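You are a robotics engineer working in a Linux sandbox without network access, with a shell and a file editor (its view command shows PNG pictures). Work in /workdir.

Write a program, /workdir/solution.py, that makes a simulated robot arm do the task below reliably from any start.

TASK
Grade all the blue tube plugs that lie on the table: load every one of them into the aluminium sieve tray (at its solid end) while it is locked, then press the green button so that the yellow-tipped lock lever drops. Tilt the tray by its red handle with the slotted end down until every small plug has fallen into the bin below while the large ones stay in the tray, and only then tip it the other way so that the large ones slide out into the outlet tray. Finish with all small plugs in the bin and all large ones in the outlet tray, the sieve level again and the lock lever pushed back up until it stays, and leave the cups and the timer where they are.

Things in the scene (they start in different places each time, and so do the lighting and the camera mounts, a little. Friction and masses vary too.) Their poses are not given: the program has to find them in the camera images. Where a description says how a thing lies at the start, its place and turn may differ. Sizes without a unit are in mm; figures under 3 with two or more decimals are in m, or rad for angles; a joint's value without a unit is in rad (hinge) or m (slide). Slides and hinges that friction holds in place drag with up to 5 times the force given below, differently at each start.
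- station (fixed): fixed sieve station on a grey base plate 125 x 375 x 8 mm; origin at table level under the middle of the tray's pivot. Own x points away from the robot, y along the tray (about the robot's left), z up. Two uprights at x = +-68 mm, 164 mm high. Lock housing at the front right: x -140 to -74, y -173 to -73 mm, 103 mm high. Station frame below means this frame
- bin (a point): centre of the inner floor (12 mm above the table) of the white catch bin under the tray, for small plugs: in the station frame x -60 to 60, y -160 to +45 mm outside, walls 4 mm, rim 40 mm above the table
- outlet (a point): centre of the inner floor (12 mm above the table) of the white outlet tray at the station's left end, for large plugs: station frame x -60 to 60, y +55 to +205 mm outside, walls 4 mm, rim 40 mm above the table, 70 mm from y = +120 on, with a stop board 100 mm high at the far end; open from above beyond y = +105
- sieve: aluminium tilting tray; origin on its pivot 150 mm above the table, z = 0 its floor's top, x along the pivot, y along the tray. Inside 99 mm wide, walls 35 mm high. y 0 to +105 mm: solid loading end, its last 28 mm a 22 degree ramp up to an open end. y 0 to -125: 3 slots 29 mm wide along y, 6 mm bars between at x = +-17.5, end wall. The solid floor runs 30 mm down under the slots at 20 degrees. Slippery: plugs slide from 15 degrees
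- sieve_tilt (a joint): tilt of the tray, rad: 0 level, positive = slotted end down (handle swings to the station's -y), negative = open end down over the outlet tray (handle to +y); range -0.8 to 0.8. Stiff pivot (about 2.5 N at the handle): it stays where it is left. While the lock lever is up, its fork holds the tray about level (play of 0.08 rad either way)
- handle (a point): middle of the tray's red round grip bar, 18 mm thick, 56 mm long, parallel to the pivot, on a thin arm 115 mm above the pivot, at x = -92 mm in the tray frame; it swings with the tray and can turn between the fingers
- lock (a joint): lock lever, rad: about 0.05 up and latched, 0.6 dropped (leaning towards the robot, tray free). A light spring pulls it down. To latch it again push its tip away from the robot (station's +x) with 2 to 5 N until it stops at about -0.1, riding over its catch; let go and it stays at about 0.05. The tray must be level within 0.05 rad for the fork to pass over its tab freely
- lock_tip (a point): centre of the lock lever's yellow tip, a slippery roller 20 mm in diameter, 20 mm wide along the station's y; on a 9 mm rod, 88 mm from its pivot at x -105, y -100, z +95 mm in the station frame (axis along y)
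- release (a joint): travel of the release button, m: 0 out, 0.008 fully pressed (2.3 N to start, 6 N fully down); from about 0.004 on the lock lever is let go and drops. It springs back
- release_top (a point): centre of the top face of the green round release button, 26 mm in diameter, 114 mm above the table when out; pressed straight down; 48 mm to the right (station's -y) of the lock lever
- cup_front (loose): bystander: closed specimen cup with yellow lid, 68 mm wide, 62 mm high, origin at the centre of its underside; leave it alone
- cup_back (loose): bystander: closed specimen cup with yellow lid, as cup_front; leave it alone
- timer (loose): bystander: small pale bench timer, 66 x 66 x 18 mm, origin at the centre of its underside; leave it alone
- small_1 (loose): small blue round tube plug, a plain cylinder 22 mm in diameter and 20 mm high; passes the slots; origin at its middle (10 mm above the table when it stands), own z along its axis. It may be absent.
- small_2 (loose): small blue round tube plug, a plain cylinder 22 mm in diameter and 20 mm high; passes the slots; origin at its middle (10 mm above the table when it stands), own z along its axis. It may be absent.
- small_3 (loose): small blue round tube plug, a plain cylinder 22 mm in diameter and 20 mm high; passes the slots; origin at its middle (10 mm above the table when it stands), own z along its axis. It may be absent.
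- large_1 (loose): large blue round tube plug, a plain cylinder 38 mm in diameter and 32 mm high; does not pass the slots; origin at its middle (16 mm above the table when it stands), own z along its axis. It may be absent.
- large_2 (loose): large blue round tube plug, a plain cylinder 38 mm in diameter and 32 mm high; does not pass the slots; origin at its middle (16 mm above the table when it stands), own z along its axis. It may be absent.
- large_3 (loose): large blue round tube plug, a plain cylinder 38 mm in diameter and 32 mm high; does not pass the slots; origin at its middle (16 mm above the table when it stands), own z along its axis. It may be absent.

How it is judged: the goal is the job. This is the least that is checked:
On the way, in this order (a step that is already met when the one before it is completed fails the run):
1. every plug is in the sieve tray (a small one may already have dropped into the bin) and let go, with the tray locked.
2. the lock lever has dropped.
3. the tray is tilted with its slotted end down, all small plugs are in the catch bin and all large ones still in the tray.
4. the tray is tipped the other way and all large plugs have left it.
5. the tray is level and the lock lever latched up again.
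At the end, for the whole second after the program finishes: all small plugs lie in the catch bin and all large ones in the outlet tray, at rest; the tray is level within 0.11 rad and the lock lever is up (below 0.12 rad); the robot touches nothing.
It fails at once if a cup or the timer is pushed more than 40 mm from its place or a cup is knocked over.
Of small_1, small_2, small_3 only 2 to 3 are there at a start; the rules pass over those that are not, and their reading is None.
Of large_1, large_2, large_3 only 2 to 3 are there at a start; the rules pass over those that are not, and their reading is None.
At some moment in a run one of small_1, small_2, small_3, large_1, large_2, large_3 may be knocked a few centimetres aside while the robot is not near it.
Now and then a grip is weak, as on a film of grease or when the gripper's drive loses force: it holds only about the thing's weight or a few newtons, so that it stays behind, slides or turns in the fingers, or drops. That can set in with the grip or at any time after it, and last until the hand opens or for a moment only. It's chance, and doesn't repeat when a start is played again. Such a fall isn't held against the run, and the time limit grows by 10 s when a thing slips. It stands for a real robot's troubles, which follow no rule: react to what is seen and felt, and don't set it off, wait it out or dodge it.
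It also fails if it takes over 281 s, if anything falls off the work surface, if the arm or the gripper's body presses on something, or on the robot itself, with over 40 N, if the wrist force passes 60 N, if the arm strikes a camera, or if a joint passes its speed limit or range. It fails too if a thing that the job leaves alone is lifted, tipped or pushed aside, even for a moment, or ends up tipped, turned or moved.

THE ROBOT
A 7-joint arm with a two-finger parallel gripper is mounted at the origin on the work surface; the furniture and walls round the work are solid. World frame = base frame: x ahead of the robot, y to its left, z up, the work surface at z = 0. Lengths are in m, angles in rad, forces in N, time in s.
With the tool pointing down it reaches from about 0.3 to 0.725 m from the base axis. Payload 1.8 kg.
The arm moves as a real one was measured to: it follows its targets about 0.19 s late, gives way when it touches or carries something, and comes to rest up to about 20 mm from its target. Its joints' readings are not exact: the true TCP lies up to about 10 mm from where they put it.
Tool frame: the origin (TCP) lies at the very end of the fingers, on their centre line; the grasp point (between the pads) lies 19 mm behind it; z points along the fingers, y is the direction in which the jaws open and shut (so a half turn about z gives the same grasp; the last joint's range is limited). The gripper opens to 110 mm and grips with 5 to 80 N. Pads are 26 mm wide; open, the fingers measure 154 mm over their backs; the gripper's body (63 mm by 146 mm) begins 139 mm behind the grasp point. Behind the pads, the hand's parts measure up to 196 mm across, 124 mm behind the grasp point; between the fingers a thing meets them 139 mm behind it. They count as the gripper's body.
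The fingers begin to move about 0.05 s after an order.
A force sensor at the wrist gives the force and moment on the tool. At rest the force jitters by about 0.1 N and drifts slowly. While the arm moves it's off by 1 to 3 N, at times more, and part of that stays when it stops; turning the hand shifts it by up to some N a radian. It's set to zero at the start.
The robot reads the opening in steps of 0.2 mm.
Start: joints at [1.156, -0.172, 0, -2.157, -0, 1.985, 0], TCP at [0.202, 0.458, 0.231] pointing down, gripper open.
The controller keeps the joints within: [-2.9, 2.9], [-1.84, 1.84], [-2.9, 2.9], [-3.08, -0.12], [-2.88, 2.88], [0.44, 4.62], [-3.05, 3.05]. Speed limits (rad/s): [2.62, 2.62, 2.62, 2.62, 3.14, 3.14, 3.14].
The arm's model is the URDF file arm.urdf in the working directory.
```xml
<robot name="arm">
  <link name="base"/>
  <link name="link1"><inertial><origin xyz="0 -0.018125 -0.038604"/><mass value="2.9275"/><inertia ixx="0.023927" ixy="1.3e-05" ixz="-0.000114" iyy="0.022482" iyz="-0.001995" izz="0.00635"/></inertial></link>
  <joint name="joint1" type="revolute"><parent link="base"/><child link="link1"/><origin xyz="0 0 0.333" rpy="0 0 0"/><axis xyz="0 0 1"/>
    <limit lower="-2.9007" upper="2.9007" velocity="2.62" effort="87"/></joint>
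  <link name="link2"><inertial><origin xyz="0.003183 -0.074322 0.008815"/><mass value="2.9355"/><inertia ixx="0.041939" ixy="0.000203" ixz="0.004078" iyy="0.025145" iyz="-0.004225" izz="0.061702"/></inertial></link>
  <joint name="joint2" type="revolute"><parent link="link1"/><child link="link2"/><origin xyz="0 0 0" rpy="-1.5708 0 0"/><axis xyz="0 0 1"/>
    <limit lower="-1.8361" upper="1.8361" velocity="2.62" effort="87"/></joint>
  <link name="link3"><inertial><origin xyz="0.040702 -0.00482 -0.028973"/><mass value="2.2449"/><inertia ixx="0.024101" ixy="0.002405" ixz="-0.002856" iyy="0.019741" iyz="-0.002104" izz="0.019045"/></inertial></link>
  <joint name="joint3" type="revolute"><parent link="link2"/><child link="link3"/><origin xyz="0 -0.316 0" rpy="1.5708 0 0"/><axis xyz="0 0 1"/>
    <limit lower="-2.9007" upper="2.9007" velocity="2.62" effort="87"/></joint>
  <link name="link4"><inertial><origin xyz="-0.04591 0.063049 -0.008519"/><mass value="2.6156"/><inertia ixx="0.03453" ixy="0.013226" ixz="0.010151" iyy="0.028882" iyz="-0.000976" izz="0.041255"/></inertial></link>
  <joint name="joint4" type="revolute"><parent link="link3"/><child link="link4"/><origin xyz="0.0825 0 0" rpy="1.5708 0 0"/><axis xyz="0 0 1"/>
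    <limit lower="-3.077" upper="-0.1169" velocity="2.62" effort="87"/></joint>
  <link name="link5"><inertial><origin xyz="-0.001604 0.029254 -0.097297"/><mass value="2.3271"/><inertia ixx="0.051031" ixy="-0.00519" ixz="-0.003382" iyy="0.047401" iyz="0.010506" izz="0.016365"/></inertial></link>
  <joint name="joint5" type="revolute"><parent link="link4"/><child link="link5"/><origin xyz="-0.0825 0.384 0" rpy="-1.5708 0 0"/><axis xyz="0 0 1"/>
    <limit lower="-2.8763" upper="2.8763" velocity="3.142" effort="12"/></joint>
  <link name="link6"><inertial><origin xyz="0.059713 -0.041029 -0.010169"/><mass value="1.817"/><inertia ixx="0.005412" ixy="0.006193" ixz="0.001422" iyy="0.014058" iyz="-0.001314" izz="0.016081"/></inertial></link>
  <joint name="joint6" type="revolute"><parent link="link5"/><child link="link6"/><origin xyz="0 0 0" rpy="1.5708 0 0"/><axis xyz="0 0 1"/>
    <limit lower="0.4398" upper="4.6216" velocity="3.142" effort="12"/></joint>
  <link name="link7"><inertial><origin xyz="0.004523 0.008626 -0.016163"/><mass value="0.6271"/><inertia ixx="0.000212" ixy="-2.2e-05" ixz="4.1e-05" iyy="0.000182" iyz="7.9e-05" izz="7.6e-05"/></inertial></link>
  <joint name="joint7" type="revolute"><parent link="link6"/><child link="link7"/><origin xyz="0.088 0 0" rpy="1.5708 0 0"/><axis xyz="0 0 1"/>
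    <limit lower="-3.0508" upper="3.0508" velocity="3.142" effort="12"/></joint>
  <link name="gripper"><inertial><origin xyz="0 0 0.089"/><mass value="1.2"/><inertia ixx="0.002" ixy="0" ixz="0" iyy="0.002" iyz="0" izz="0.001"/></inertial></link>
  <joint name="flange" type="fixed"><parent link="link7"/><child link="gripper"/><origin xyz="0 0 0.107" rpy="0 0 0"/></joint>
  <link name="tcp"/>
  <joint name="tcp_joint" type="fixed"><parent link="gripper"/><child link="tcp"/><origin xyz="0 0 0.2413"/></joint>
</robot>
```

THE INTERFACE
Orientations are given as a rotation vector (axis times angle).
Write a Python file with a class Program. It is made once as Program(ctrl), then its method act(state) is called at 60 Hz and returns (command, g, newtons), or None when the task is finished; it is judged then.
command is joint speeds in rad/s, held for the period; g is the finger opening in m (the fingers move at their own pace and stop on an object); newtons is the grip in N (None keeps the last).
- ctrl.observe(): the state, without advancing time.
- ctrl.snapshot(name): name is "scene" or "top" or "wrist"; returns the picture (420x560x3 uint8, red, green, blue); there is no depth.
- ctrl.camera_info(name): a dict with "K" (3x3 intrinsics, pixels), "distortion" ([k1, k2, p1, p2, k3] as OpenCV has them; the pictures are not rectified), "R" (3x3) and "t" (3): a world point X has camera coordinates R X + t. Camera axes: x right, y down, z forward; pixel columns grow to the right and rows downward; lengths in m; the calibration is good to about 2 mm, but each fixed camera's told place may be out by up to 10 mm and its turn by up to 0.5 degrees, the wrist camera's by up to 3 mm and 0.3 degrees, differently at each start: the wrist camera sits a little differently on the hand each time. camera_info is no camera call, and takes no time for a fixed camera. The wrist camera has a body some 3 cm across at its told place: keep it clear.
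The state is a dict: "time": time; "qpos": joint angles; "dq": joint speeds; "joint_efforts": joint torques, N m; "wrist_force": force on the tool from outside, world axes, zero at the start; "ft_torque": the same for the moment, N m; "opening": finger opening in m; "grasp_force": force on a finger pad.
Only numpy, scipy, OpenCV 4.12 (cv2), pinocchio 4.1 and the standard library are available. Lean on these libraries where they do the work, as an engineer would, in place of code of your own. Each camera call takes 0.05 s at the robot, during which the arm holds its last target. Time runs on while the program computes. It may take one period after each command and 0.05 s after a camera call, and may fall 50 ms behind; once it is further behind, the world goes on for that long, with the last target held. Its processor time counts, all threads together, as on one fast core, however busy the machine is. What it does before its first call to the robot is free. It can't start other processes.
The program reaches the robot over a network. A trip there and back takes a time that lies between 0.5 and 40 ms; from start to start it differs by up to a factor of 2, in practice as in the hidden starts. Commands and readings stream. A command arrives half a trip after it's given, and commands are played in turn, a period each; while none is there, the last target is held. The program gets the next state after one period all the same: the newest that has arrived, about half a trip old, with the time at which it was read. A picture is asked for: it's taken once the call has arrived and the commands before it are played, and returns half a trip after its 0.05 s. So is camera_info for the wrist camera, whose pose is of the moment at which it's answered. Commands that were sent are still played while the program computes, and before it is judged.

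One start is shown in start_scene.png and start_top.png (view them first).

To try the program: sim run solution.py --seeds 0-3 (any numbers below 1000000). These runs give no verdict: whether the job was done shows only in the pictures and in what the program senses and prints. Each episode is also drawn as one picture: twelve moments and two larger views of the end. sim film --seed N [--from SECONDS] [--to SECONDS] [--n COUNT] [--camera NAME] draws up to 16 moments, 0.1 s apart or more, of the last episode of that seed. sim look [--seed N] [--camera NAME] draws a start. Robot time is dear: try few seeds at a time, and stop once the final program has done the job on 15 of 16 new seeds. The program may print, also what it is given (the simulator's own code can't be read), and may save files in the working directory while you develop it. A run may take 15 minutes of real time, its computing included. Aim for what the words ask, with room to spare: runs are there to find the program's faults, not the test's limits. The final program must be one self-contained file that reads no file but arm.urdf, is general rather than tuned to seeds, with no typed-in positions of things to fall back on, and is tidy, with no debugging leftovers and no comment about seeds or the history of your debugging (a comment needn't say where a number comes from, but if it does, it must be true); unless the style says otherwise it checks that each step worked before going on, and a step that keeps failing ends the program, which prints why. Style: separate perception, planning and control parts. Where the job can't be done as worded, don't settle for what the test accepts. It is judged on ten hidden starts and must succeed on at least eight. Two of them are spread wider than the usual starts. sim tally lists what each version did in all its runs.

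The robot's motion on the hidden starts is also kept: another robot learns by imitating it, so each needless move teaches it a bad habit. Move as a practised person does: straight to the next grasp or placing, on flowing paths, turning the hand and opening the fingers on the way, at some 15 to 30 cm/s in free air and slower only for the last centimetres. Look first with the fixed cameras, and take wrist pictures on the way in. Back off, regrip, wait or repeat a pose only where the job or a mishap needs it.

```bash
cd /workdir; ls -la; sim --help; cat arm.urdf | head -50; nproc; python3 -V
```

View /workdir/start_scene.png

View /workdir/start_top.png

```text
total 720
drwxr-xr-x  3 agent agent   4096 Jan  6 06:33 .
drwxr-xr-x 23 root  root    4096 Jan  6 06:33 ..
-rw-r--r--  1 agent agent   3548 Jan  1  1970 arm.urdf
drwxr-xr-x  2 agent agent   4096 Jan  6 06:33 pics
-rw-r--r--  1 agent agent 389303 Jan  1  1970 start_scene.png
-rw-r--r--  1 agent agent 327626 Jan  1  1970 start_top.png
usage: sim [-h] {run,look,film,tally} ...

positional arguments:
  {run,look,film,tally}

options:
  -h, --help            show this help message and exit
<robot name="arm">
  <link name="base"/>
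  <link name="link1"><inertial><origin xyz="0 -0.018125 -0.038604"/><mass value="2.9275"/><inertia ixx="0.023927" ixy="1.3e-05" ixz="-0.000114" iyy="0.022482" iyz="-0.001995" izz="0.00635"/></inertial></link>
  <joint name="joint1" type="revolute"><parent link="base"/><child link="link1"/><origin xyz="0 0 0.333" rpy="0 0 0"/><axis xyz="0 0 1"/>
    <limit lower="-2.9007" upper="2.9007" velocity="2.62" effort="87"/></joint>
  <link name="link2"><inertial><origin xyz="0.003183 -0.074322 0.008815"/><mass value="2.9355"/><inertia ixx="0.041939" ixy="0.000203" ixz="0.004078" iyy="0.025145" iyz="-0.004225" izz="0.061702"/></inertial></link>
  <joint name="joint2" type="revolute"><parent link="link1"/><child link="link2"/><origin xyz="0 0 0" rpy="-1.5708 0 0"/><axis xyz="0 0 1"/>
    <limit lower="-1.8361" upper="1.8361" velocity="2.62" effort="87"/></joint>
  <link name="link3"><inertial><origin xyz="0.040702 -0.00482 -0.028973"/><mass value="2.2449"/><inertia ixx="0.024101" ixy="0.002405" ixz="-0.002856" iyy="0.019741" iyz="-0.002104" izz="0.019045"/></inertial></link>
  <joint name="joint3" type="revolute"><parent link="link2"/><child link="link3"/><origin xyz="0 -0.316 0" rpy="1.5708 0 0"/><axis xyz="0 0 1"/>
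    <limit lower="-2.9007" upper="2.9007" velocity="2.62" effort="87"/></joint>
  <link name="link4"><inertial><origin xyz="-0.04591 0.063049 -0.008519"/><mass value="2.6156"/><inertia ixx="0.03453" ixy="0.013226" ixz="0.010151" iyy="0.028882" iyz="-0.000976" izz="0.041255"/></inertial></link>
  <joint name="joint4" type="revolute"><parent link="link3"/><child link="link4"/><origin xyz="0.0825 0 0" rpy="1.5708 0 0"/><axis xyz="0 0 1"/>
    <limit lower="-3.077" upper="-0.1169" velocity="2.62" effort="87"/></joint>
  <link name="link5"><inertial><origin xyz="-0.001604 0.029254 -0.097297"/><mass value="2.3271"/><inertia ixx="0.051031" ixy="-0.00519" ixz="-0.003382" iyy="0.047401" iyz="0.010506" izz="0.016365"/></inertial></link>
  <joint name="joint5" type="revolute"><parent link="link4"/><child link="link5"/><origin xyz="-0.0825 0.384 0" rpy="-1.5708 0 0"/><axis xyz="0 0 1"/>
    <limit lower="-2.8763" upper="2.8763" velocity="3.142" effort="12"/></joint>
  <link name="link6"><inertial><origin xyz="0.059713 -0.041029 -0.010169"/><mass value="1.817"/><inertia ixx="0.005412" ixy="0.006193" ixz="0.001422" iyy="0.014058" iyz="-0.001314" izz="0.016081"/></inertial></link>
  <joint name="joint6" type="revolute"><parent link="link5"/><child link="link6"/><origin xyz="0 0 0" rpy="1.5708 0 0"/><axis xyz="0 0 1"/>
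    <limit lower="0.4398" upper="4.6216" velocity="3.142" effort="12"/></joint>
  <link name="link7"><inertial><origin xyz="0.004523 0.008626 -0.016163"/><mass value="0.6271"/><inertia ixx="0.000212" ixy="-2.2e-05" ixz="4.1e-05" iyy="0.000182" iyz="7.9e-05" izz="7.6e-05"/></inertial></link>
  <joint name="joint7" type="revolute"><parent link="link6"/><child link="link7"/><origin xyz="0.088 0 0" rpy="1.5708 0 0"/><axis xyz="0 0 1"/>
    <limit lower="-3.0508" upper="3.0508" velocity="3.142" effort="12"/></joint>
  <link name="gripper"><inertial><origin xyz="0 0 0.089"/><mass value="1.2"/><inertia ixx="0.002" ixy="0" ixz="0" iyy="0.002" iyz="0" izz="0.001"/></inertial></link>
  <joint name="flange" type="fixed"><parent link="link7"/><child link="gripper"/><origin xyz="0 0 0.107" rpy="0 0 0"/></joint>
  <link name="tcp"/>
  <joint name="tcp_joint" type="fixed"><parent link="gripper"/><child link="tcp"/><origin xyz="0 0 0.2413"/></joint>
</robot>4
Python 3.13.15
```

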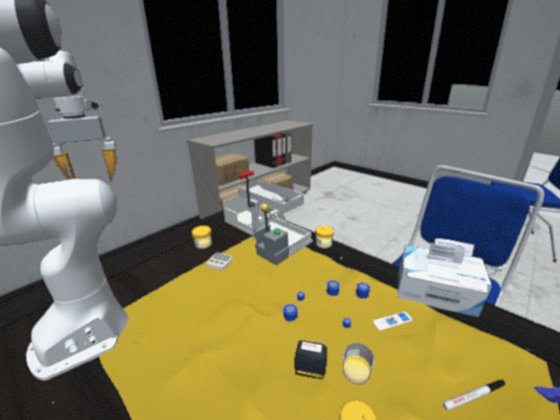

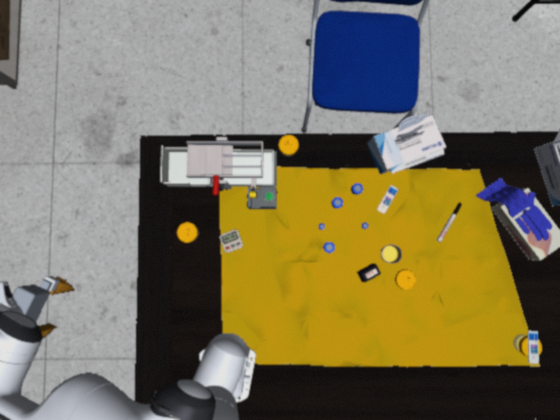

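```bash
cd /workdir; for c in run look film tally; do sim $c --help; done; ls pics; sim tally; for s in 0 1 2 3; do sim look --seed $s; done; ls pics
```

```text
usage: sim run [-h] [--seeds SEEDS] [--film] program

positional arguments:
  program

options:
  -h, --help     show this help message and exit
  --seeds SEEDS
  --film
usage: sim look [-h] [--seed SEED] [--camera CAMERA]

options:
  -h, --help       show this help message and exit
  --seed SEED
  --camera CAMERA
usage: sim film [-h] [--seed SEED] [--from START] [--to STOP] [--n N]
                [--camera CAMERA]

options:
  -h, --help       show this help message and exit
  --seed SEED
  --from START
  --to STOP
  --n N
  --camera CAMERA
usage: sim tally [-h] [program]

positional arguments:
  program

options:
  -h, --help  show this help message and exit
no runs yet
picture: /workdir/pics/look_1.png
picture: /workdir/pics/look_2.png
picture: /workdir/pics/look_3.png
picture: /workdir/pics/look_4.png
look_1.png
look_2.png
look_3.png
look_4.png
```

View /workdir/pics/look_1.png

View /workdir/pics/look_2.png

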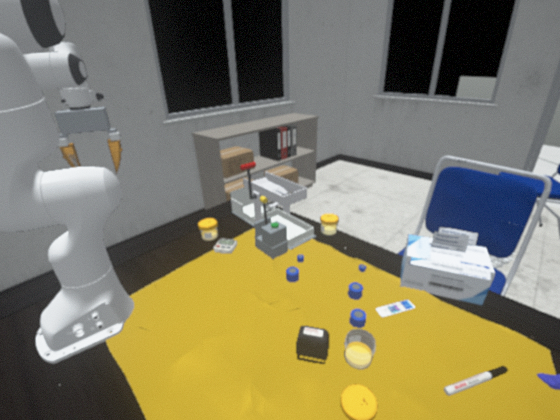

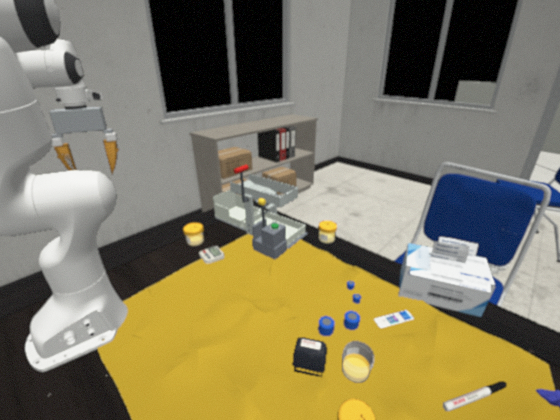

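```bash
cd /workdir; mkdir -p data dev; cat > dev/probe.py <<'E'
import numpy as np, pickle, time, os
class Program:
    def __init__(s, ctrl):
        d={}
        for c in ("scene","top","wrist"):
            d[c]=(ctrl.snapshot(c), ctrl.camera_info(c))
        d['state']=ctrl.observe()
        n=len([f for f in os.listdir('/workdir/data') if f.startswith('p')])
        pickle.dump(d,open('/workdir/data/p%d_%d.pkl'%(n,os.getpid()),'wb'))
        if n==0:
            for c in ("scene","top","wrist"): print(c,d[c][1])
            print(d['state'])
    def act(s,st): return None
E
sim run dev/probe.py --seeds 0-7; ls data pics
```

```text
seed 0: ran (1.46 s)
  peaks (forces smoothed over 0.04 s; joint_speed as a share of its limit): {'wrist_N': 0.08, 'joint_speed': 0.0}
seed 1: ran (1.45 s)
  peaks (forces smoothed over 0.04 s; joint_speed as a share of its limit): {'wrist_N': 0.08, 'joint_speed': 0.0}
seed 2: ran (1.46 s)
  peaks (forces smoothed over 0.04 s; joint_speed as a share of its limit): {'wrist_N': 0.08, 'joint_speed': 0.0}
seed 3: ran (1.45 s)
  peaks (forces smoothed over 0.04 s; joint_speed as a share of its limit): {'wrist_N': 0.08, 'joint_speed': 0.0}
  printed:
    scene {'K': array([[282.05409636,   0.        , 282.51861035],
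           [  0.        , 282.05409636, 214.085835  ],
           [  0.        ,   0.        ,   1.        ]]), 'distortion': array([-0.05038369,  0.        ,  0.        ,  0.        ,  0.        ]), 'R': array([[ 0.71004313, -0.70369969,  0.02540678],
           [-0.31381166, -0.34852822, -0.88320458],
           [ 0.63036576,  0.6191404 , -0.46829923]]), 't': array([-0.46641062,  0.25068852,  0.72167996])}
    top {'K': array([[432.80578478,   0.        , 273.22675157],
           [  0.        , 432.80578478, 202.83499416],
           [  0.        ,   0.        ,   1.        ]]), 'distortion': array([0.00173694, 0.        , 0.        , 0.        , 0.        ]), 'R': array([[-1.23405627e-02, -9.99923115e-01, -1.21417486e-03],
           [-9.97411632e-01,  1.23955695e-02, -7.08264494e-02],
           [ 7.08360544e-02,  3.36993886e-04, -9.97487915e-01]]), 't': array([-0.17193199,  0.50162132,  1.46828209])}
    wrist {'K': array([[338.35827452,   0.        , 283.02870141],
           [  0.        , 338.35827452, 210.16130752],
           [  0.        ,   0.        ,   1.        ]]), 'distortion': array([0.02920411, 0.        , 0.        , 0.        , 0.        ]), 'R': array([[ 0.91515344, -0.40310246, -0.00160623],
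           [-0.38982494, -0.88601014,  0.25104292],
           [-0.10261915, -0.22911664, -0.96797462]]), 't': array([0.00252899, 0.44855928, 0.57943195])}
    {'time': 0.15, 'qpos': array([ 1.15601490e+00, -1.69895416e-01,  1.01170642e-05, -2.16372027e+00,
            1.43873606e-05,  1.98481707e+00, -5.58261262e-06]), 'dq': array([ 3.80363706e-04, -7.04868892e-04, -9.18255606e-04, -2.68801565e-05,
            2.47850600e-05,  2.41814252e-03,  9.87401827e-04]), 'joint_efforts': array([-2.91279745e-03, -2.77555054e+01, -1.96689766e-01,  2.62201161e+01,
            7.38646512e-01,  2.92735180e+00, -9.36425765e-03]), 'wrist_force': array([-0.02992307, -0.03196957, -0.07198572]), 'ft_torque': array([-0.00269902, -0.00509337, -0.00266674]), 'grasp_force': 0.0, 'opening': 0.11041000000000001}
seed 4: ran (1.46 s)
  peaks (forces smoothed over 0.04 s; joint_speed as a share of its limit): {'wrist_N': 0.08, 'joint_speed': 0.0}
seed 5: ran (1.45 s)
  peaks (forces smoothed over 0.04 s; joint_speed as a share of its limit): {'wrist_N': 0.08, 'joint_speed': 0.0}
seed 6: ran (1.46 s)
  peaks (forces smoothed over 0.04 s; joint_speed as a share of its limit): {'wrist_N': 0.08, 'joint_speed': 0.0}
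seed 7: ran (1.45 s)
  peaks (forces smoothed over 0.04 s; joint_speed as a share of its limit): {'wrist_N': 0.08, 'joint_speed': 0.0}
8 run
data:
p0_963.pkl
p1_965.pkl
p2_960.pkl
p3_959.pkl
p4_991.pkl
p5_1000.pkl
p6_994.pkl
p7_997.pkl

pics:
look_1.png
look_2.png
look_3.png
look_4.png
```

```bash
cd /workdir; cat > dev/v.py <<'E'
import pickle,glob,cv2,numpy as np
np.set_printoptions(precision=4,suppress=True)
fs=sorted(glob.glob('data/p*.pkl'),key=lambda f:int(f.split('_')[1][:-4]))
T=[];S=[]
for f in fs:
    d=pickle.load(open(f,'rb'))
    T.append(cv2.resize(d['top'][0][100:320,130:450],None,fx=2.4,fy=2.4,interpolation=cv2.INTER_CUBIC))
    print(f,[(-d[c][1]['R'].T@d[c][1]['t'], round(d[c][1]['K'][0,0],1)) for c in('scene','top','wrist')])
cv2.imwrite('pics/a.png',np.vstack([np.hstack(T[i:i+2]) for i in range(0,8,2)])[:,:,::-1])
d=pickle.load(open(fs[0],'rb'))
cv2.imwrite('pics/b.png',np.vstack([np.hstack([cv2.resize(d['scene'][0][140:280,190:350],None,fx=5,fy=5,interpolation=cv2.INTER_CUBIC),cv2.resize(d['top'][0][100:240,140:300],None,fx=5,fy=5,interpolation=cv2.INTER_CUBIC)]),cv2.copyMakeBorder(d['wrist'][0],0,0,0,1040,0)])[:,:,::-1])
E
python3 dev/v.py
```

View /workdir/pics/a.png

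View /workdir/pics/b.png

```text
data/p3_959.pkl [(array([-0.05  , -0.7032,  0.562 ]), np.float64(282.1)), (array([ 0.3948, -0.1598,  1.4802]), np.float64(432.8)), (array([0.232 , 0.5312, 0.4483]), np.float64(338.4))]
data/p2_960.pkl [(array([-0.0321, -0.6836,  0.5609]), np.float64(282.1)), (array([ 0.3896, -0.169 ,  1.4725]), np.float64(432.8)), (array([0.232 , 0.5312, 0.4483]), np.float64(338.4))]
data/p0_963.pkl [(array([-0.0451, -0.6877,  0.5712]), np.float64(282.1)), (array([ 0.3942, -0.1786,  1.4999]), np.float64(432.8)), (array([0.232 , 0.5312, 0.4483]), np.float64(338.4))]
data/p1_965.pkl [(array([-0.0559, -0.7002,  0.5667]), np.float64(282.1)), (array([ 0.3794, -0.1785,  1.5058]), np.float64(432.8)), (array([0.232 , 0.5312, 0.4483]), np.float64(338.4))]
data/p4_991.pkl [(array([-0.0395, -0.6774,  0.5859]), np.float64(282.1)), (array([ 0.3923, -0.1704,  1.4673]), np.float64(432.8)), (array([0.232 , 0.5312, 0.4483]), np.float64(338.4))]
data/p6_994.pkl [(array([-0.0431, -0.6726,  0.5629]), np.float64(282.1)), (array([ 0.367 , -0.1716,  1.4999]), np.float64(432.8)), (array([0.232 , 0.5312, 0.4483]), np.float64(338.4))]
data/p7_997.pkl [(array([-0.0315, -0.6713,  0.5875]), np.float64(282.1)), (array([ 0.3731, -0.1885,  1.4999]), np.float64(432.8)), (array([0.232 , 0.5312, 0.4483]), np.float64(338.4))]
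data/p5_1000.pkl [(array([-0.0643, -0.6932,  0.5578]), np.float64(282.1)), (array([ 0.3893, -0.1609,  1.4691]), np.float64(432.8)), (array([0.232 , 0.5312, 0.4483]), np.float64(338.4))]
```

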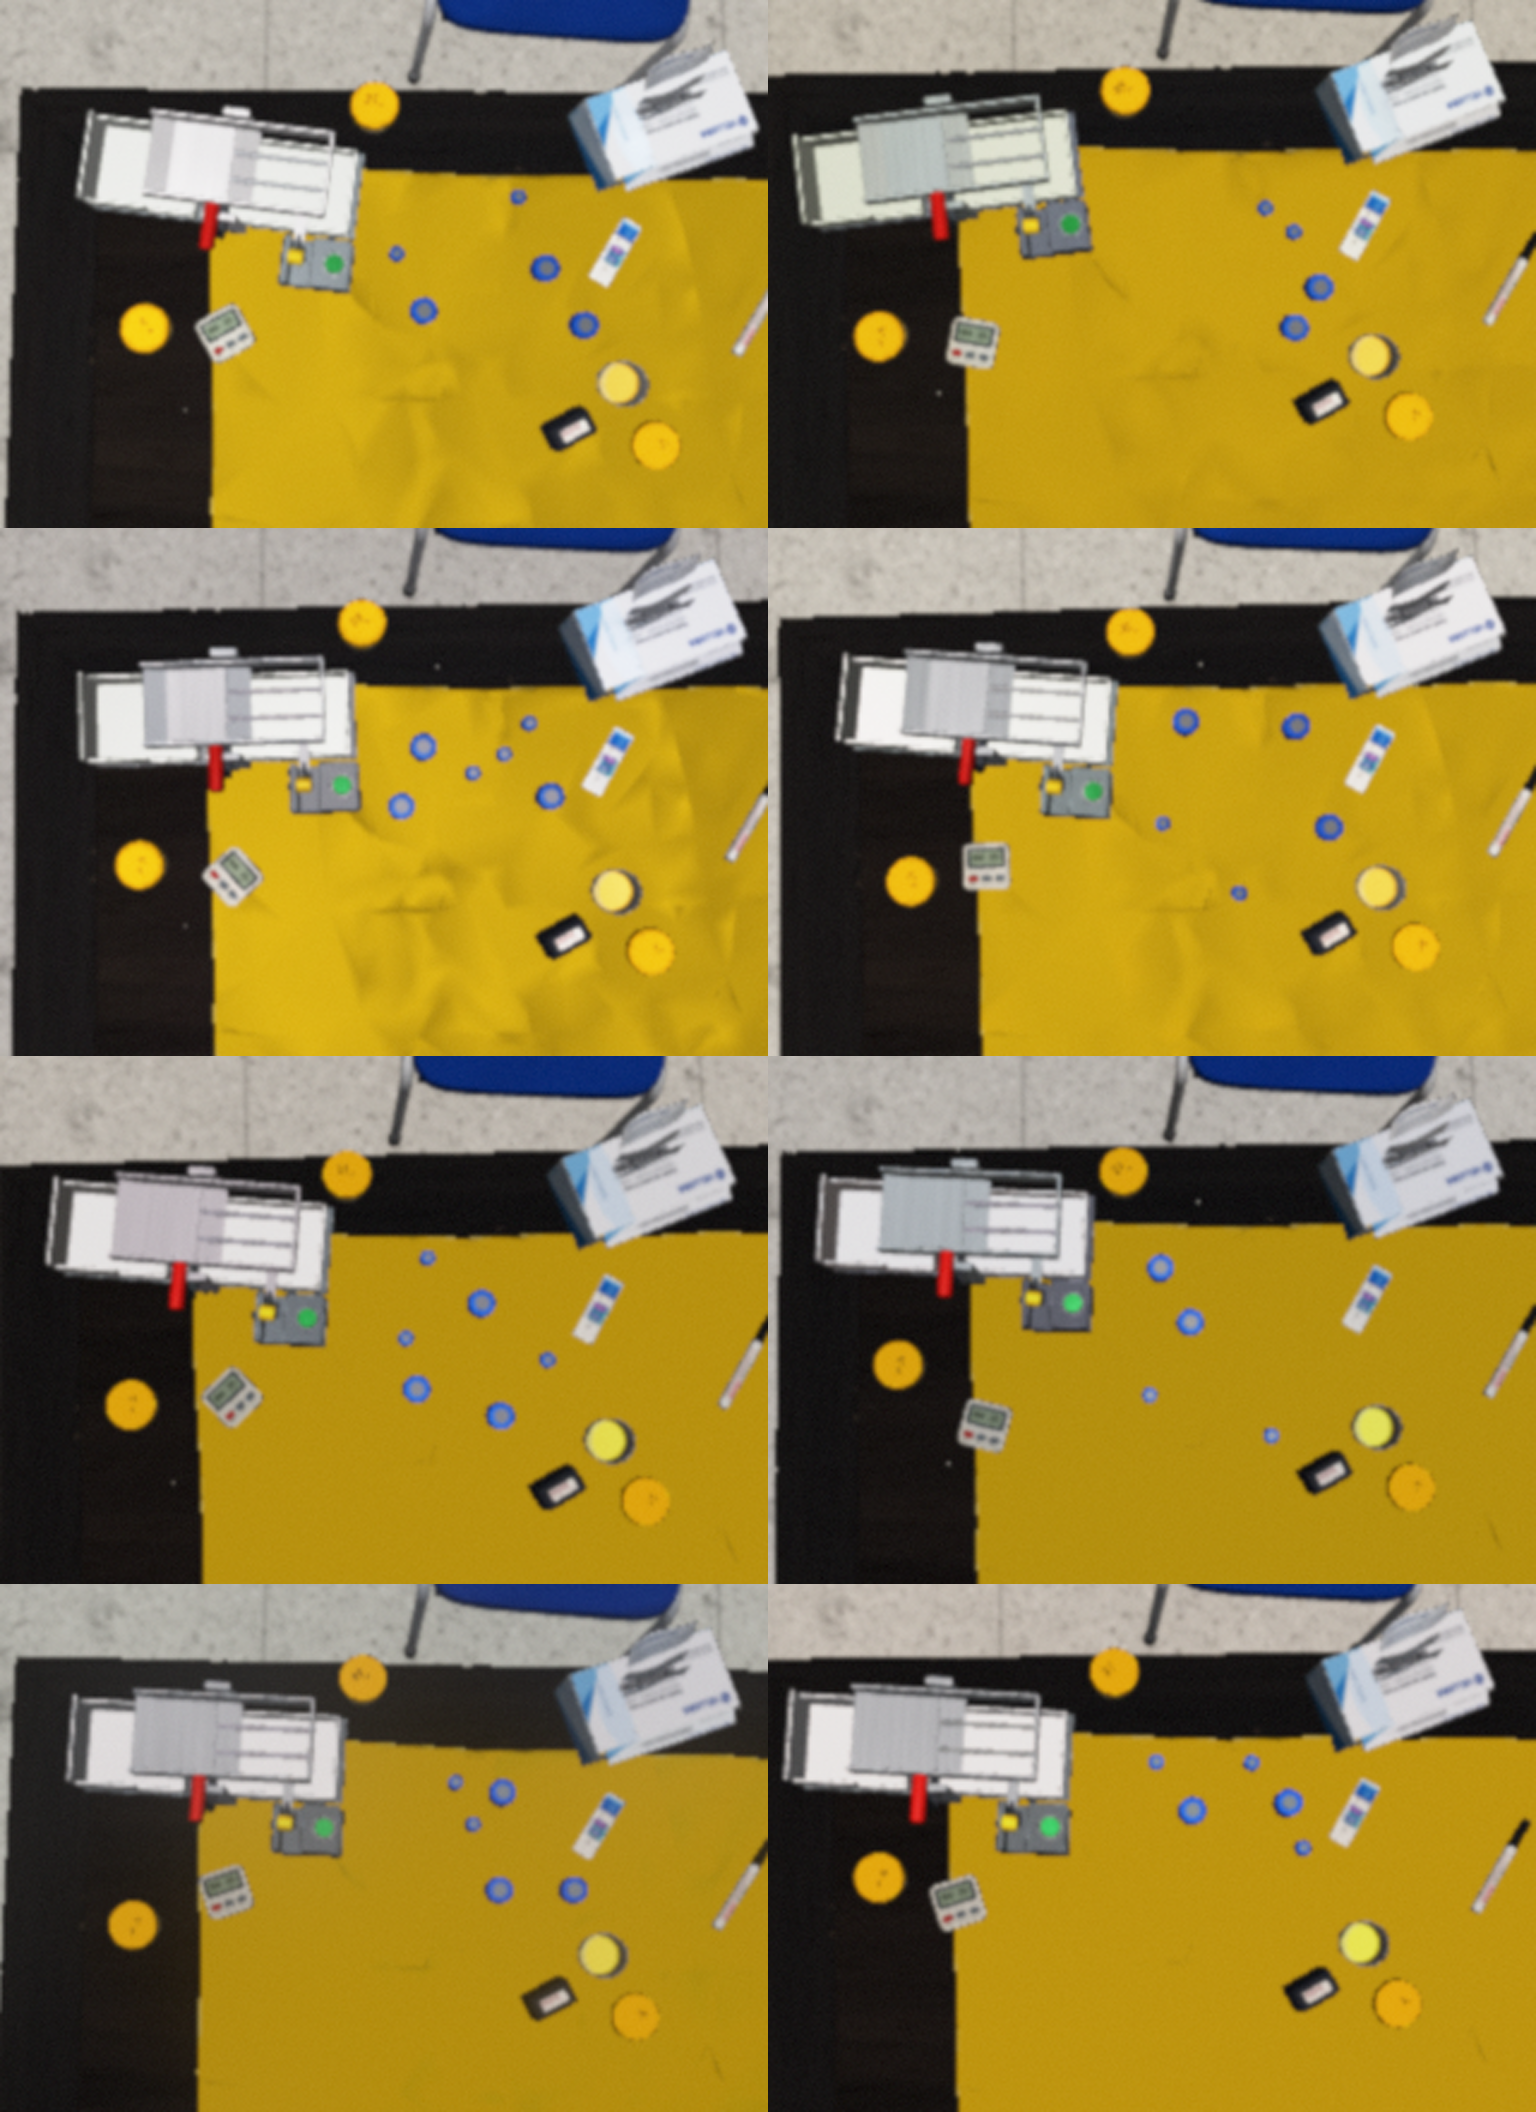

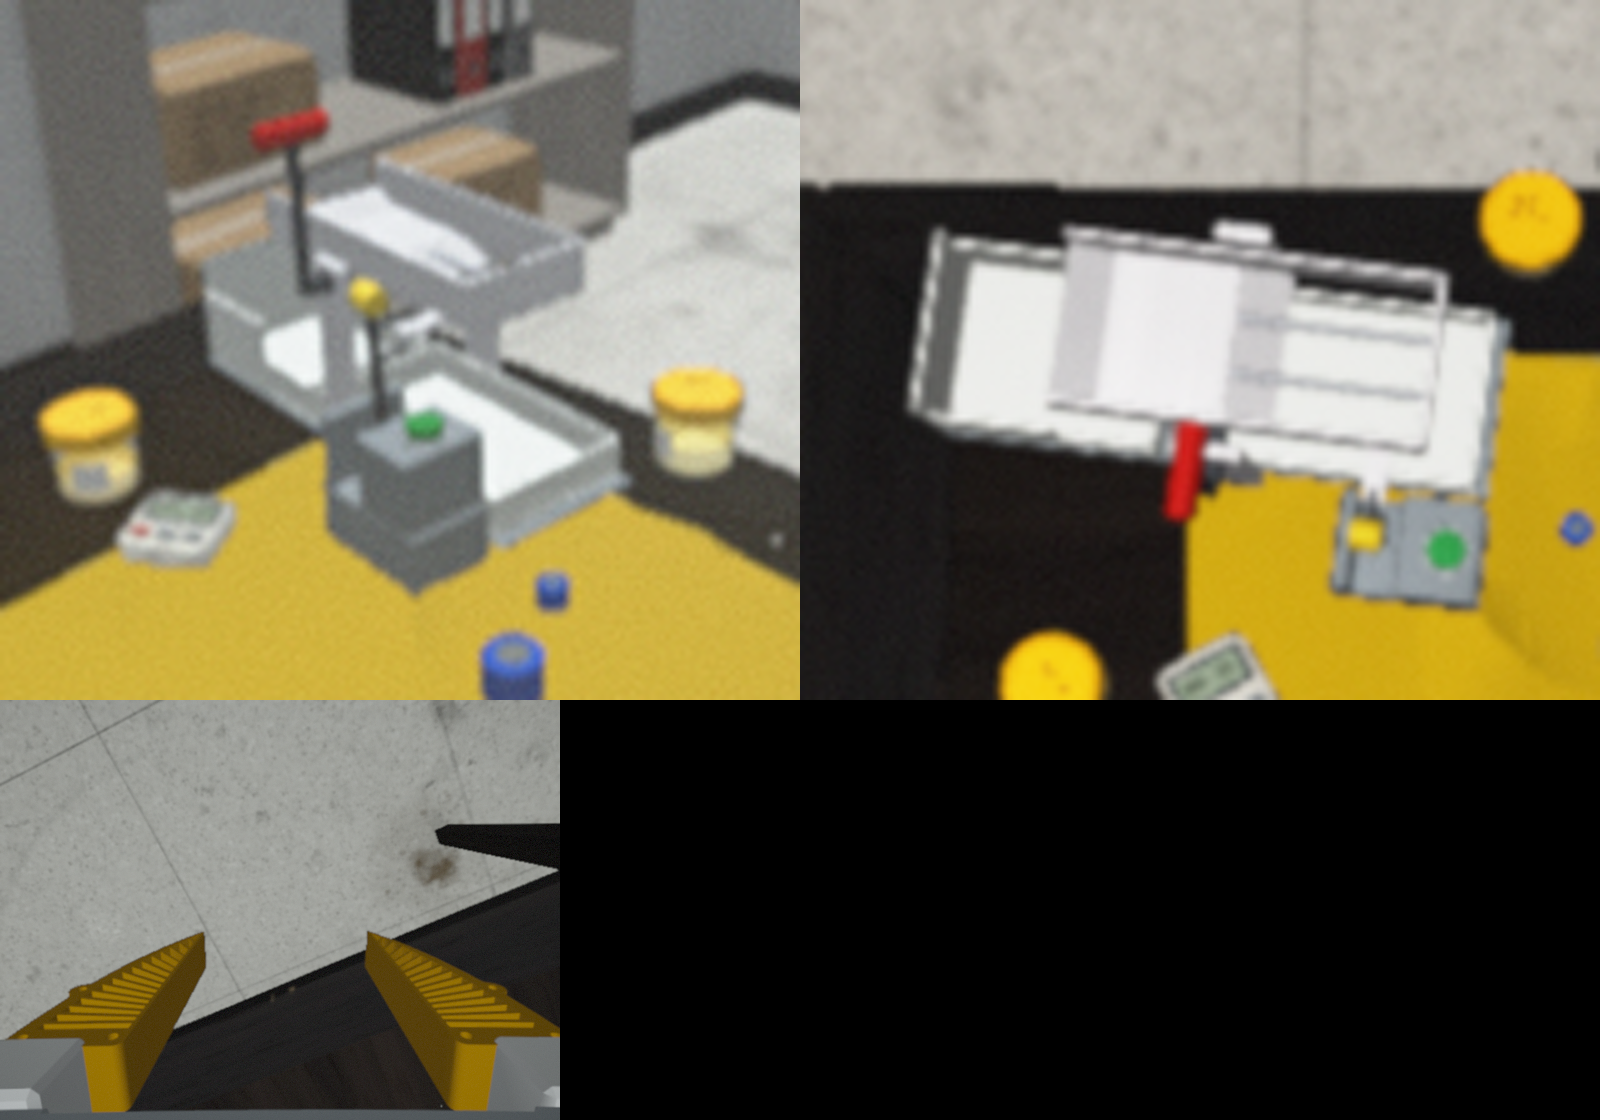

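```bash
cd /workdir; cat > dev/g.py <<'E'
import pickle,glob,cv2,numpy as np, pinocchio as pin
np.set_printoptions(precision=4,suppress=True,linewidth=160)
fs=sorted(glob.glob('data/p*.pkl'),key=lambda f:int(f.split('_')[1][:-4]))
m=pin.buildModelFromUrdf('arm.urdf');D=m.createData()
def back(ci,uv,z):
    n=cv2.undistortPoints(np.array([[uv]],float),ci['K'],ci['distortion'])[0,0]
    r=ci['R'].T@np.r_[n,1];c=-ci['R'].T@ci['t'];return c+r*(z-c[2])/r[2]
for f in fs:
    d=pickle.load(open(f,'rb'))
    pin.framesForwardKinematics(m,D,d['state']['qpos']);T=D.oMf[m.getFrameId('tcp')]
    ci=d['wrist'][1]
    print(f,T.translation,'mount',T.rotation.T@(-ci['R'].T@ci['t']-T.translation),(T.rotation.T@ci['R'].T)[:,2], ci['K'][0],d['top'][1]['K'][0])
    for cam in('top','scene'):
      im,ci=d[cam];h=cv2.cvtColor(im,cv2.COLOR_RGB2HSV)
      H,S,V=[h[...,i].astype(int) for i in range(3)]
      r,g,b=[im[...,i].astype(int) for i in range(3)]
      for nm,mk,z in(('red',((H<6)|(H>172))&(S>150)&(V>60),.265),('green',(H>50)&(H<85)&(S>90)&(V>60),.114),('blue',(b-np.maximum(r,g)>15)&(S>60),.02)):
        n,l,st,c=cv2.connectedComponentsWithStats(mk.astype('u1'))
        for i in range(1,n):
            p=back(ci,c[i],z)
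            if st[i,4]>5 and 0.2<p[0]<.8 and abs(p[1])<.7 and (nm!='blue' or f in fs[::3]): print('  ',cam,nm,p,st[i,4],np.median(h[l==i],0))
E
python3 dev/g.py
```

```bash
cd /workdir; cat > dev/ident.py <<'E'
import numpy as np, pickle, pinocchio as pin, os
m=pin.buildModelFromUrdf('arm.urdf');D=m.createData();F=m.getFrameId('tcp')
def ik(q,p,yaw):
    R=pin.rpy.rpyToMatrix(np.pi,0,yaw);q=q.copy()
    for _ in range(3):
        J=pin.computeFrameJacobian(m,D,q,F,pin.LOCAL_WORLD_ALIGNED);pin.framesForwardKinematics(m,D,q);T=D.oMf[F]
        e=np.r_[p-T.translation,pin.log3(R@T.rotation.T)];i=[0,1,3,4,5,6]
        q[i]+=np.linalg.solve(J[:,i],e)
    return q
class Program:
    def __init__(s,c):
        s.c=c;s.log=[];s.pics=[];s.g=s.run();s.op=.11
    def snap(s,n='wrist'):
        t0=s.c.observe();im=s.c.snapshot(n);t1=s.c.observe();ci=s.c.camera_info(n) if n!='wrist' or s.still else None
        s.pics.append((n,im,t0,t1,ci,s.st['time']))
    def move(s,p,yaw,T,snaps=()):
        p0,y0=s.p,s.y;p=np.array(p);N=int(T*60)
        for k in range(1,N+1):
            u=k/N;u=u*u*u*(10-15*u+6*u*u)
            q=ik(s.q,p0+(p-p0)*u,y0+(yaw-y0)*u);v=(q-s.q)*60;s.q=q
            yield v
            if k in [int(a*N) for a in snaps]: s.snap()
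        s.p,s.y=p,yaw
    def wait(s,T):
        for _ in range(int(T*60)): yield np.zeros(7)
    def look(s):
        yield from s.wait(.9);s.still=True;s.snap();s.still=False
    def run(s):
        s.still=True;s.snap('top');s.snap('scene');s.snap();s.still=False
        s.q=s.st['qpos'].copy();pin.framesForwardKinematics(m,D,s.q);s.p=D.oMf[F].translation.copy();s.y=1.156
        yield from s.move([.40,.15,.33],0,2.4,(.7,));yield from s.look()
        yield from s.move([.48,.07,.31],0,1.);yield from s.look()
        yield from s.move([.58,.17,.25],0,1.2);yield from s.look()
        yield from s.move([.58,.17,.30],0,.6)
        yield from s.move([.50,-.2,.22],0,2.2,(.2,.4,.6,.8));yield from s.look()
        s.op=.05
        yield from s.move([.50,-.2,.10],0,1.,(.5,));yield from s.look()
        s.op=0
        yield from s.move([.50,-.2,.10],1.2,1.5);yield from s.look()
        s.op=.022
        yield from s.move([.50,-.2,.10],-1.2,2.5);yield from s.look()
        for d in ([.01,0,0],[0,.01,0],[0,0,.01],[-.01,0,0],[0,-.01,0],[0,0,-.01]):
            yield from s.move(s.p+d,s.y,1.0);yield from s.wait(.5)
        s.snap('scene')
        pickle.dump((s.log,s.pics),open('/workdir/data/id_%d.pkl'%os.getpid(),'wb'))
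    def act(s,st):
        s.st=st
        try:v=next(s.g)
        except StopIteration:return None
        s.log.append((st,s.q.copy(),s.op));return v,s.op,20
E
sim run dev/ident.py --seeds 0; ls data pics
```

```text
data/p3_959.pkl [0.2002 0.4547 0.2269] mount [ 0.0809 -0.0017 -0.2221] [-0.2424 -0.0016  0.9702] [338.3583   0.     283.0287] [432.8058   0.     273.2268]
   top red [ 0.5247 -0.0011  0.265 ] 115 [  1. 219. 185.]
   top green [ 0.4936 -0.1482  0.114 ] 42 [ 67.  156.5 162. ]
   top blue [ 0.715  -0.5273  0.02  ] 147 [102. 109. 219.]
   top blue [ 0.6471 -0.5106  0.02  ] 94 [105. 141. 100.]
   top blue [ 0.6229 -0.5671  0.02  ] 13 [103.  81. 206.]
   top blue [ 0.5944 -0.4071  0.02  ] 23 [113.  97. 145.]
   top blue [ 0.5459 -0.5613  0.02  ] 46 [106. 153. 202.]
   top blue [ 0.5143 -0.2347  0.02  ] 20 [112.  103.5 153. ]
   top blue [ 0.5109 -0.5424  0.02  ] 33 [108.  86. 183.]
   top blue [ 0.4937 -0.4439  0.02  ] 81 [111. 155. 166.]
   top blue [ 0.4341 -0.2718  0.02  ] 74 [112.  139.  174.5]
   top blue [ 0.4139 -0.4972  0.02  ] 77 [112. 156. 167.]
   scene red [0.5372 0.0133 0.265 ] 57 [  1. 173. 157.]
   scene green [ 0.4913 -0.1492  0.114 ] 23 [ 65. 122. 162.]
   scene blue [ 0.7366 -0.474   0.02  ] 32 [113.  107.5 150. ]
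   scene blue [ 0.505  -0.2428  0.02  ] 25 [113. 125. 157.]
   scene blue [ 0.7304 -0.5176  0.02  ] 23 [102.  86. 235.]
   scene blue [ 0.5869 -0.4144  0.02  ] 26 [113.  113.5 159.5]
   scene blue [ 0.6563 -0.5087  0.02  ] 20 [105.   70.  139.5]
   scene blue [ 0.4305 -0.2744  0.02  ] 126 [113.  111.5 155.5]
   scene blue [ 0.4878 -0.4484  0.02  ] 153 [113. 116. 155.]
   scene blue [ 0.528  -0.5731  0.02  ] 60 [107. 122. 223.]
   scene blue [ 0.4942 -0.5537  0.02  ] 41 [108.  76. 204.]
   scene blue [ 0.4105 -0.5008  0.02  ] 187 [113. 114. 171.]
data/p2_960.pkl [0.2002 0.4546 0.2269] mount [ 0.0809 -0.0017 -0.2221] [-0.2423 -0.0016  0.9702] [338.3583   0.     283.0287] [432.8058   0.     273.2268]
   top red [0.5039 0.0278 0.265 ] 132 [  1. 224. 182.]
   top green [ 0.508  -0.1193  0.114 ] 45 [ 67. 168. 154.]
   scene red [0.7603 0.0585 0.265 ] 15 [  1. 163. 111.]
   scene red [0.7028 0.0012 0.265 ] 10 [  1. 158. 113.]
   scene red [0.5184 0.0179 0.265 ] 73 [  1. 198. 179.]
   scene green [ 0.512  -0.1387  0.114 ] 28 [ 67.  150.5 155. ]
data/p0_963.pkl [0.2002 0.4546 0.2269] mount [ 0.0809 -0.0017 -0.2221] [-0.2423 -0.0016  0.9702] [338.3583   0.     283.0287] [432.8058   0.     273.2268]
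   top red [ 0.4923 -0.0237  0.265 ] 106 [  1.  217.5 175.5]
   top green [ 0.4801 -0.1741  0.114 ] 41 [ 68. 154. 187.]
   scene red [0.7558 0.059  0.265 ] 8 [  1.  159.5  85. ]
   scene red [0.6888 0.0035 0.265 ] 7 [  1. 156.  84.]
   scene red [ 0.4862 -0.018   0.265 ] 75 [  1. 195. 150.]
   scene green [ 0.4713 -0.1702  0.114 ] 31 [ 68. 154. 176.]
data/p1_965.pkl [0.2002 0.4546 0.2269] mount [ 0.0809 -0.0018 -0.2221] [-0.2423 -0.0016  0.9702] [338.3583   0.     283.0287] [432.8058   0.     273.2268]
   top red [0.5084 0.0021 0.265 ] 107 [  1. 216. 178.]
   top green [ 0.4805 -0.1462  0.114 ] 42 [ 67.  153.5 165.5]
   top blue [ 0.7218 -0.5232  0.02  ] 139 [102. 105. 217.]
   top blue [ 0.6522 -0.5083  0.02  ] 86 [105.  137.5 103. ]
   top blue [ 0.6282 -0.5632  0.02  ] 10 [103.  79. 200.]
   top blue [ 0.5829 -0.2794  0.02  ] 67 [113. 148. 171.]
   top blue [ 0.5713 -0.4378  0.02  ] 76 [113.  149.5 168. ]
   top blue [ 0.5512 -0.5601  0.02  ] 41 [106. 155. 198.]
   top blue [ 0.5162 -0.5412  0.02  ] 30 [108.  87. 179.]
   top blue [ 0.437  -0.2417  0.02  ] 18 [114.5  85.  155. ]
   top blue [ 0.4249 -0.4782  0.02  ] 74 [113.  147.  168.5]
   top blue [ 0.3352 -0.3464  0.02  ] 23 [114.  96. 153.]
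   scene red [0.7532 0.0609 0.265 ] 15 [  2. 164.  92.]
   scene red [0.6951 0.0044 0.265 ] 8 [  1.5 156.5  93. ]
   scene red [0.5012 0.0082 0.265 ] 64 [  1.  195.5 135. ]
   scene green [ 0.4628 -0.1479  0.114 ] 29 [ 68. 144. 157.]
   scene blue [ 0.5641 -0.2791  0.02  ] 103 [112. 173. 141.]
   scene blue [ 0.729  -0.4631  0.02  ] 39 [112. 128. 143.]
   scene blue [ 0.7171 -0.5067  0.02  ] 22 [102.5  85.5 232. ]
   scene blue [ 0.6487 -0.4974  0.02  ] 33 [104.  80. 141.]
   scene blue [ 0.4165 -0.2464  0.02  ] 32 [113.  142.  155.5]
   scene blue [ 0.5523 -0.4365  0.02  ] 132 [112.  178.5 150. ]
   scene blue [ 0.5206 -0.563   0.02  ] 58 [107.  138.  222.5]
   scene blue [ 0.3166 -0.3504  0.02  ] 50 [113. 138. 166.]
   scene blue [ 0.4086 -0.4759  0.02  ] 185 [112. 177. 165.]
   scene blue [ 0.4873 -0.5449  0.02  ] 44 [108.5  83.  207.5]
data/p4_991.pkl [0.2002 0.4546 0.2269] mount [ 0.0809 -0.0017 -0.2221] [-0.2423 -0.0016  0.9702] [338.3583   0.     283.0287] [432.8058   0.     273.2268]
   top red [0.5269 0.0146 0.265 ] 128 [  1.  221.  186.5]
   top green [ 0.499  -0.1305  0.114 ] 49 [ 68. 167. 168.]
   scene red [0.5344 0.0205 0.265 ] 62 [  1.  182.  170.5]
   scene green [ 0.4968 -0.1379  0.114 ] 26 [ 65.5 129.5 173. ]
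data/p6_994.pkl [0.2002 0.4547 0.2269] mount [ 0.0809 -0.0017 -0.2221] [-0.2424 -0.0015  0.9702] [338.3583   0.     283.0287] [432.8058   0.     273.2268]
   top red [0.5267 0.023  0.265 ] 126 [  1. 220. 186.]
   top green [ 0.5056 -0.1237  0.114 ] 52 [ 68.  152.5 194. ]
   scene red [0.7318 0.0501 0.265 ] 19 [  1. 163.  89.]
   scene red [0.6751 0.0009 0.265 ] 11 [  2. 162.  90.]
   scene red [0.5251 0.0255 0.265 ] 81 [  1. 197. 182.]
   scene green [ 0.499  -0.1285  0.114 ] 31 [ 68. 149. 191.]
data/p7_997.pkl [0.2002 0.4546 0.2269] mount [ 0.0809 -0.0017 -0.2221] [-0.2423 -0.0016  0.9702] [338.3583   0.     283.0287] [432.8058   0.     273.2268]
   top red [ 0.5104 -0.0073  0.265 ] 106 [  1.  197.  172.5]
   top green [ 0.4942 -0.1569  0.114 ] 41 [ 65. 138. 169.]
   top blue [ 0.7139 -0.5267  0.02  ] 148 [104.  108.5 184.5]
   top blue [ 0.6222 -0.5678  0.02  ] 13 [104.  81. 189.]
   top blue [ 0.572  -0.3407  0.02  ] 18 [114.   81.5 154.5]
   top blue [ 0.5589 -0.4083  0.02  ] 70 [113. 129. 174.]
   top blue [ 0.5446 -0.5653  0.02  ] 41 [108. 137. 164.]
   top blue [ 0.5123 -0.3674  0.02  ] 19 [114.  82. 156.]
   top blue [ 0.5099 -0.5458  0.02  ] 25 [109.  79. 149.]
   top blue [ 0.4188 -0.4064  0.02  ] 69 [113. 122. 173.]
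   top blue [ 0.422  -0.5127  0.02  ] 67 [113. 130. 169.]
   scene red [0.5316 0.0234 0.265 ] 65 [  1. 185. 156.]
   scene green [ 0.5018 -0.141   0.114 ] 29 [ 66. 136. 162.]
   scene blue [ 0.5752 -0.3329  0.02  ] 23 [113. 118. 139.]
   scene blue [ 0.7343 -0.5069  0.02  ] 24 [103.   85.5 220. ]
   scene blue [ 0.5675 -0.3952  0.02  ] 128 [113.  122.  148.5]
   scene blue [ 0.5155 -0.3578  0.02  ] 32 [113.5 107.  155. ]
   scene blue [ 0.4258 -0.393   0.02  ] 156 [114.  122.5 161.5]
   scene blue [ 0.5409 -0.5594  0.02  ] 61 [107. 131. 201.]
   scene blue [ 0.5063 -0.5409  0.02  ] 39 [109.  77. 183.]
   scene blue [ 0.4291 -0.4995  0.02  ] 190 [113.  127.  166.5]
data/p5_1000.pkl [0.2002 0.4547 0.2269] mount [ 0.0809 -0.0017 -0.2221] [-0.2424 -0.0016  0.9702] [338.3583   0.     283.0287] [432.8058   0.     273.2268]
   top red [0.5143 0.0291 0.265 ] 141 [  1. 219. 196.]
   top green [ 0.4947 -0.1181  0.114 ] 55 [ 68. 160. 195.]
   scene red [0.5223 0.0333 0.265 ] 75 [  1. 186. 186.]
   scene green [ 0.4874 -0.123   0.114 ] 26 [ 66. 139. 196.]
```

```text
seed 0: stopped at 12.39 s: the force at the wrist passed 60 N (12.39 s)
  peaks (forces smoothed over 0.04 s; joint_speed as a share of its limit): {'wrist_N': 60.06, 'joint_speed': 0.26}
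seed 0 drawn, picture: /workdir/pics/film_9_0.png
1 run
data:
p0_963.pkl
p1_965.pkl
p2_960.pkl
p3_959.pkl
p4_991.pkl
p5_1000.pkl
p6_994.pkl
p7_997.pkl

pics:
a.png
b.png
film_9_0.png
look_1.png
look_2.png
look_3.png
look_4.png
```

View /workdir/pics/film_9_0.png

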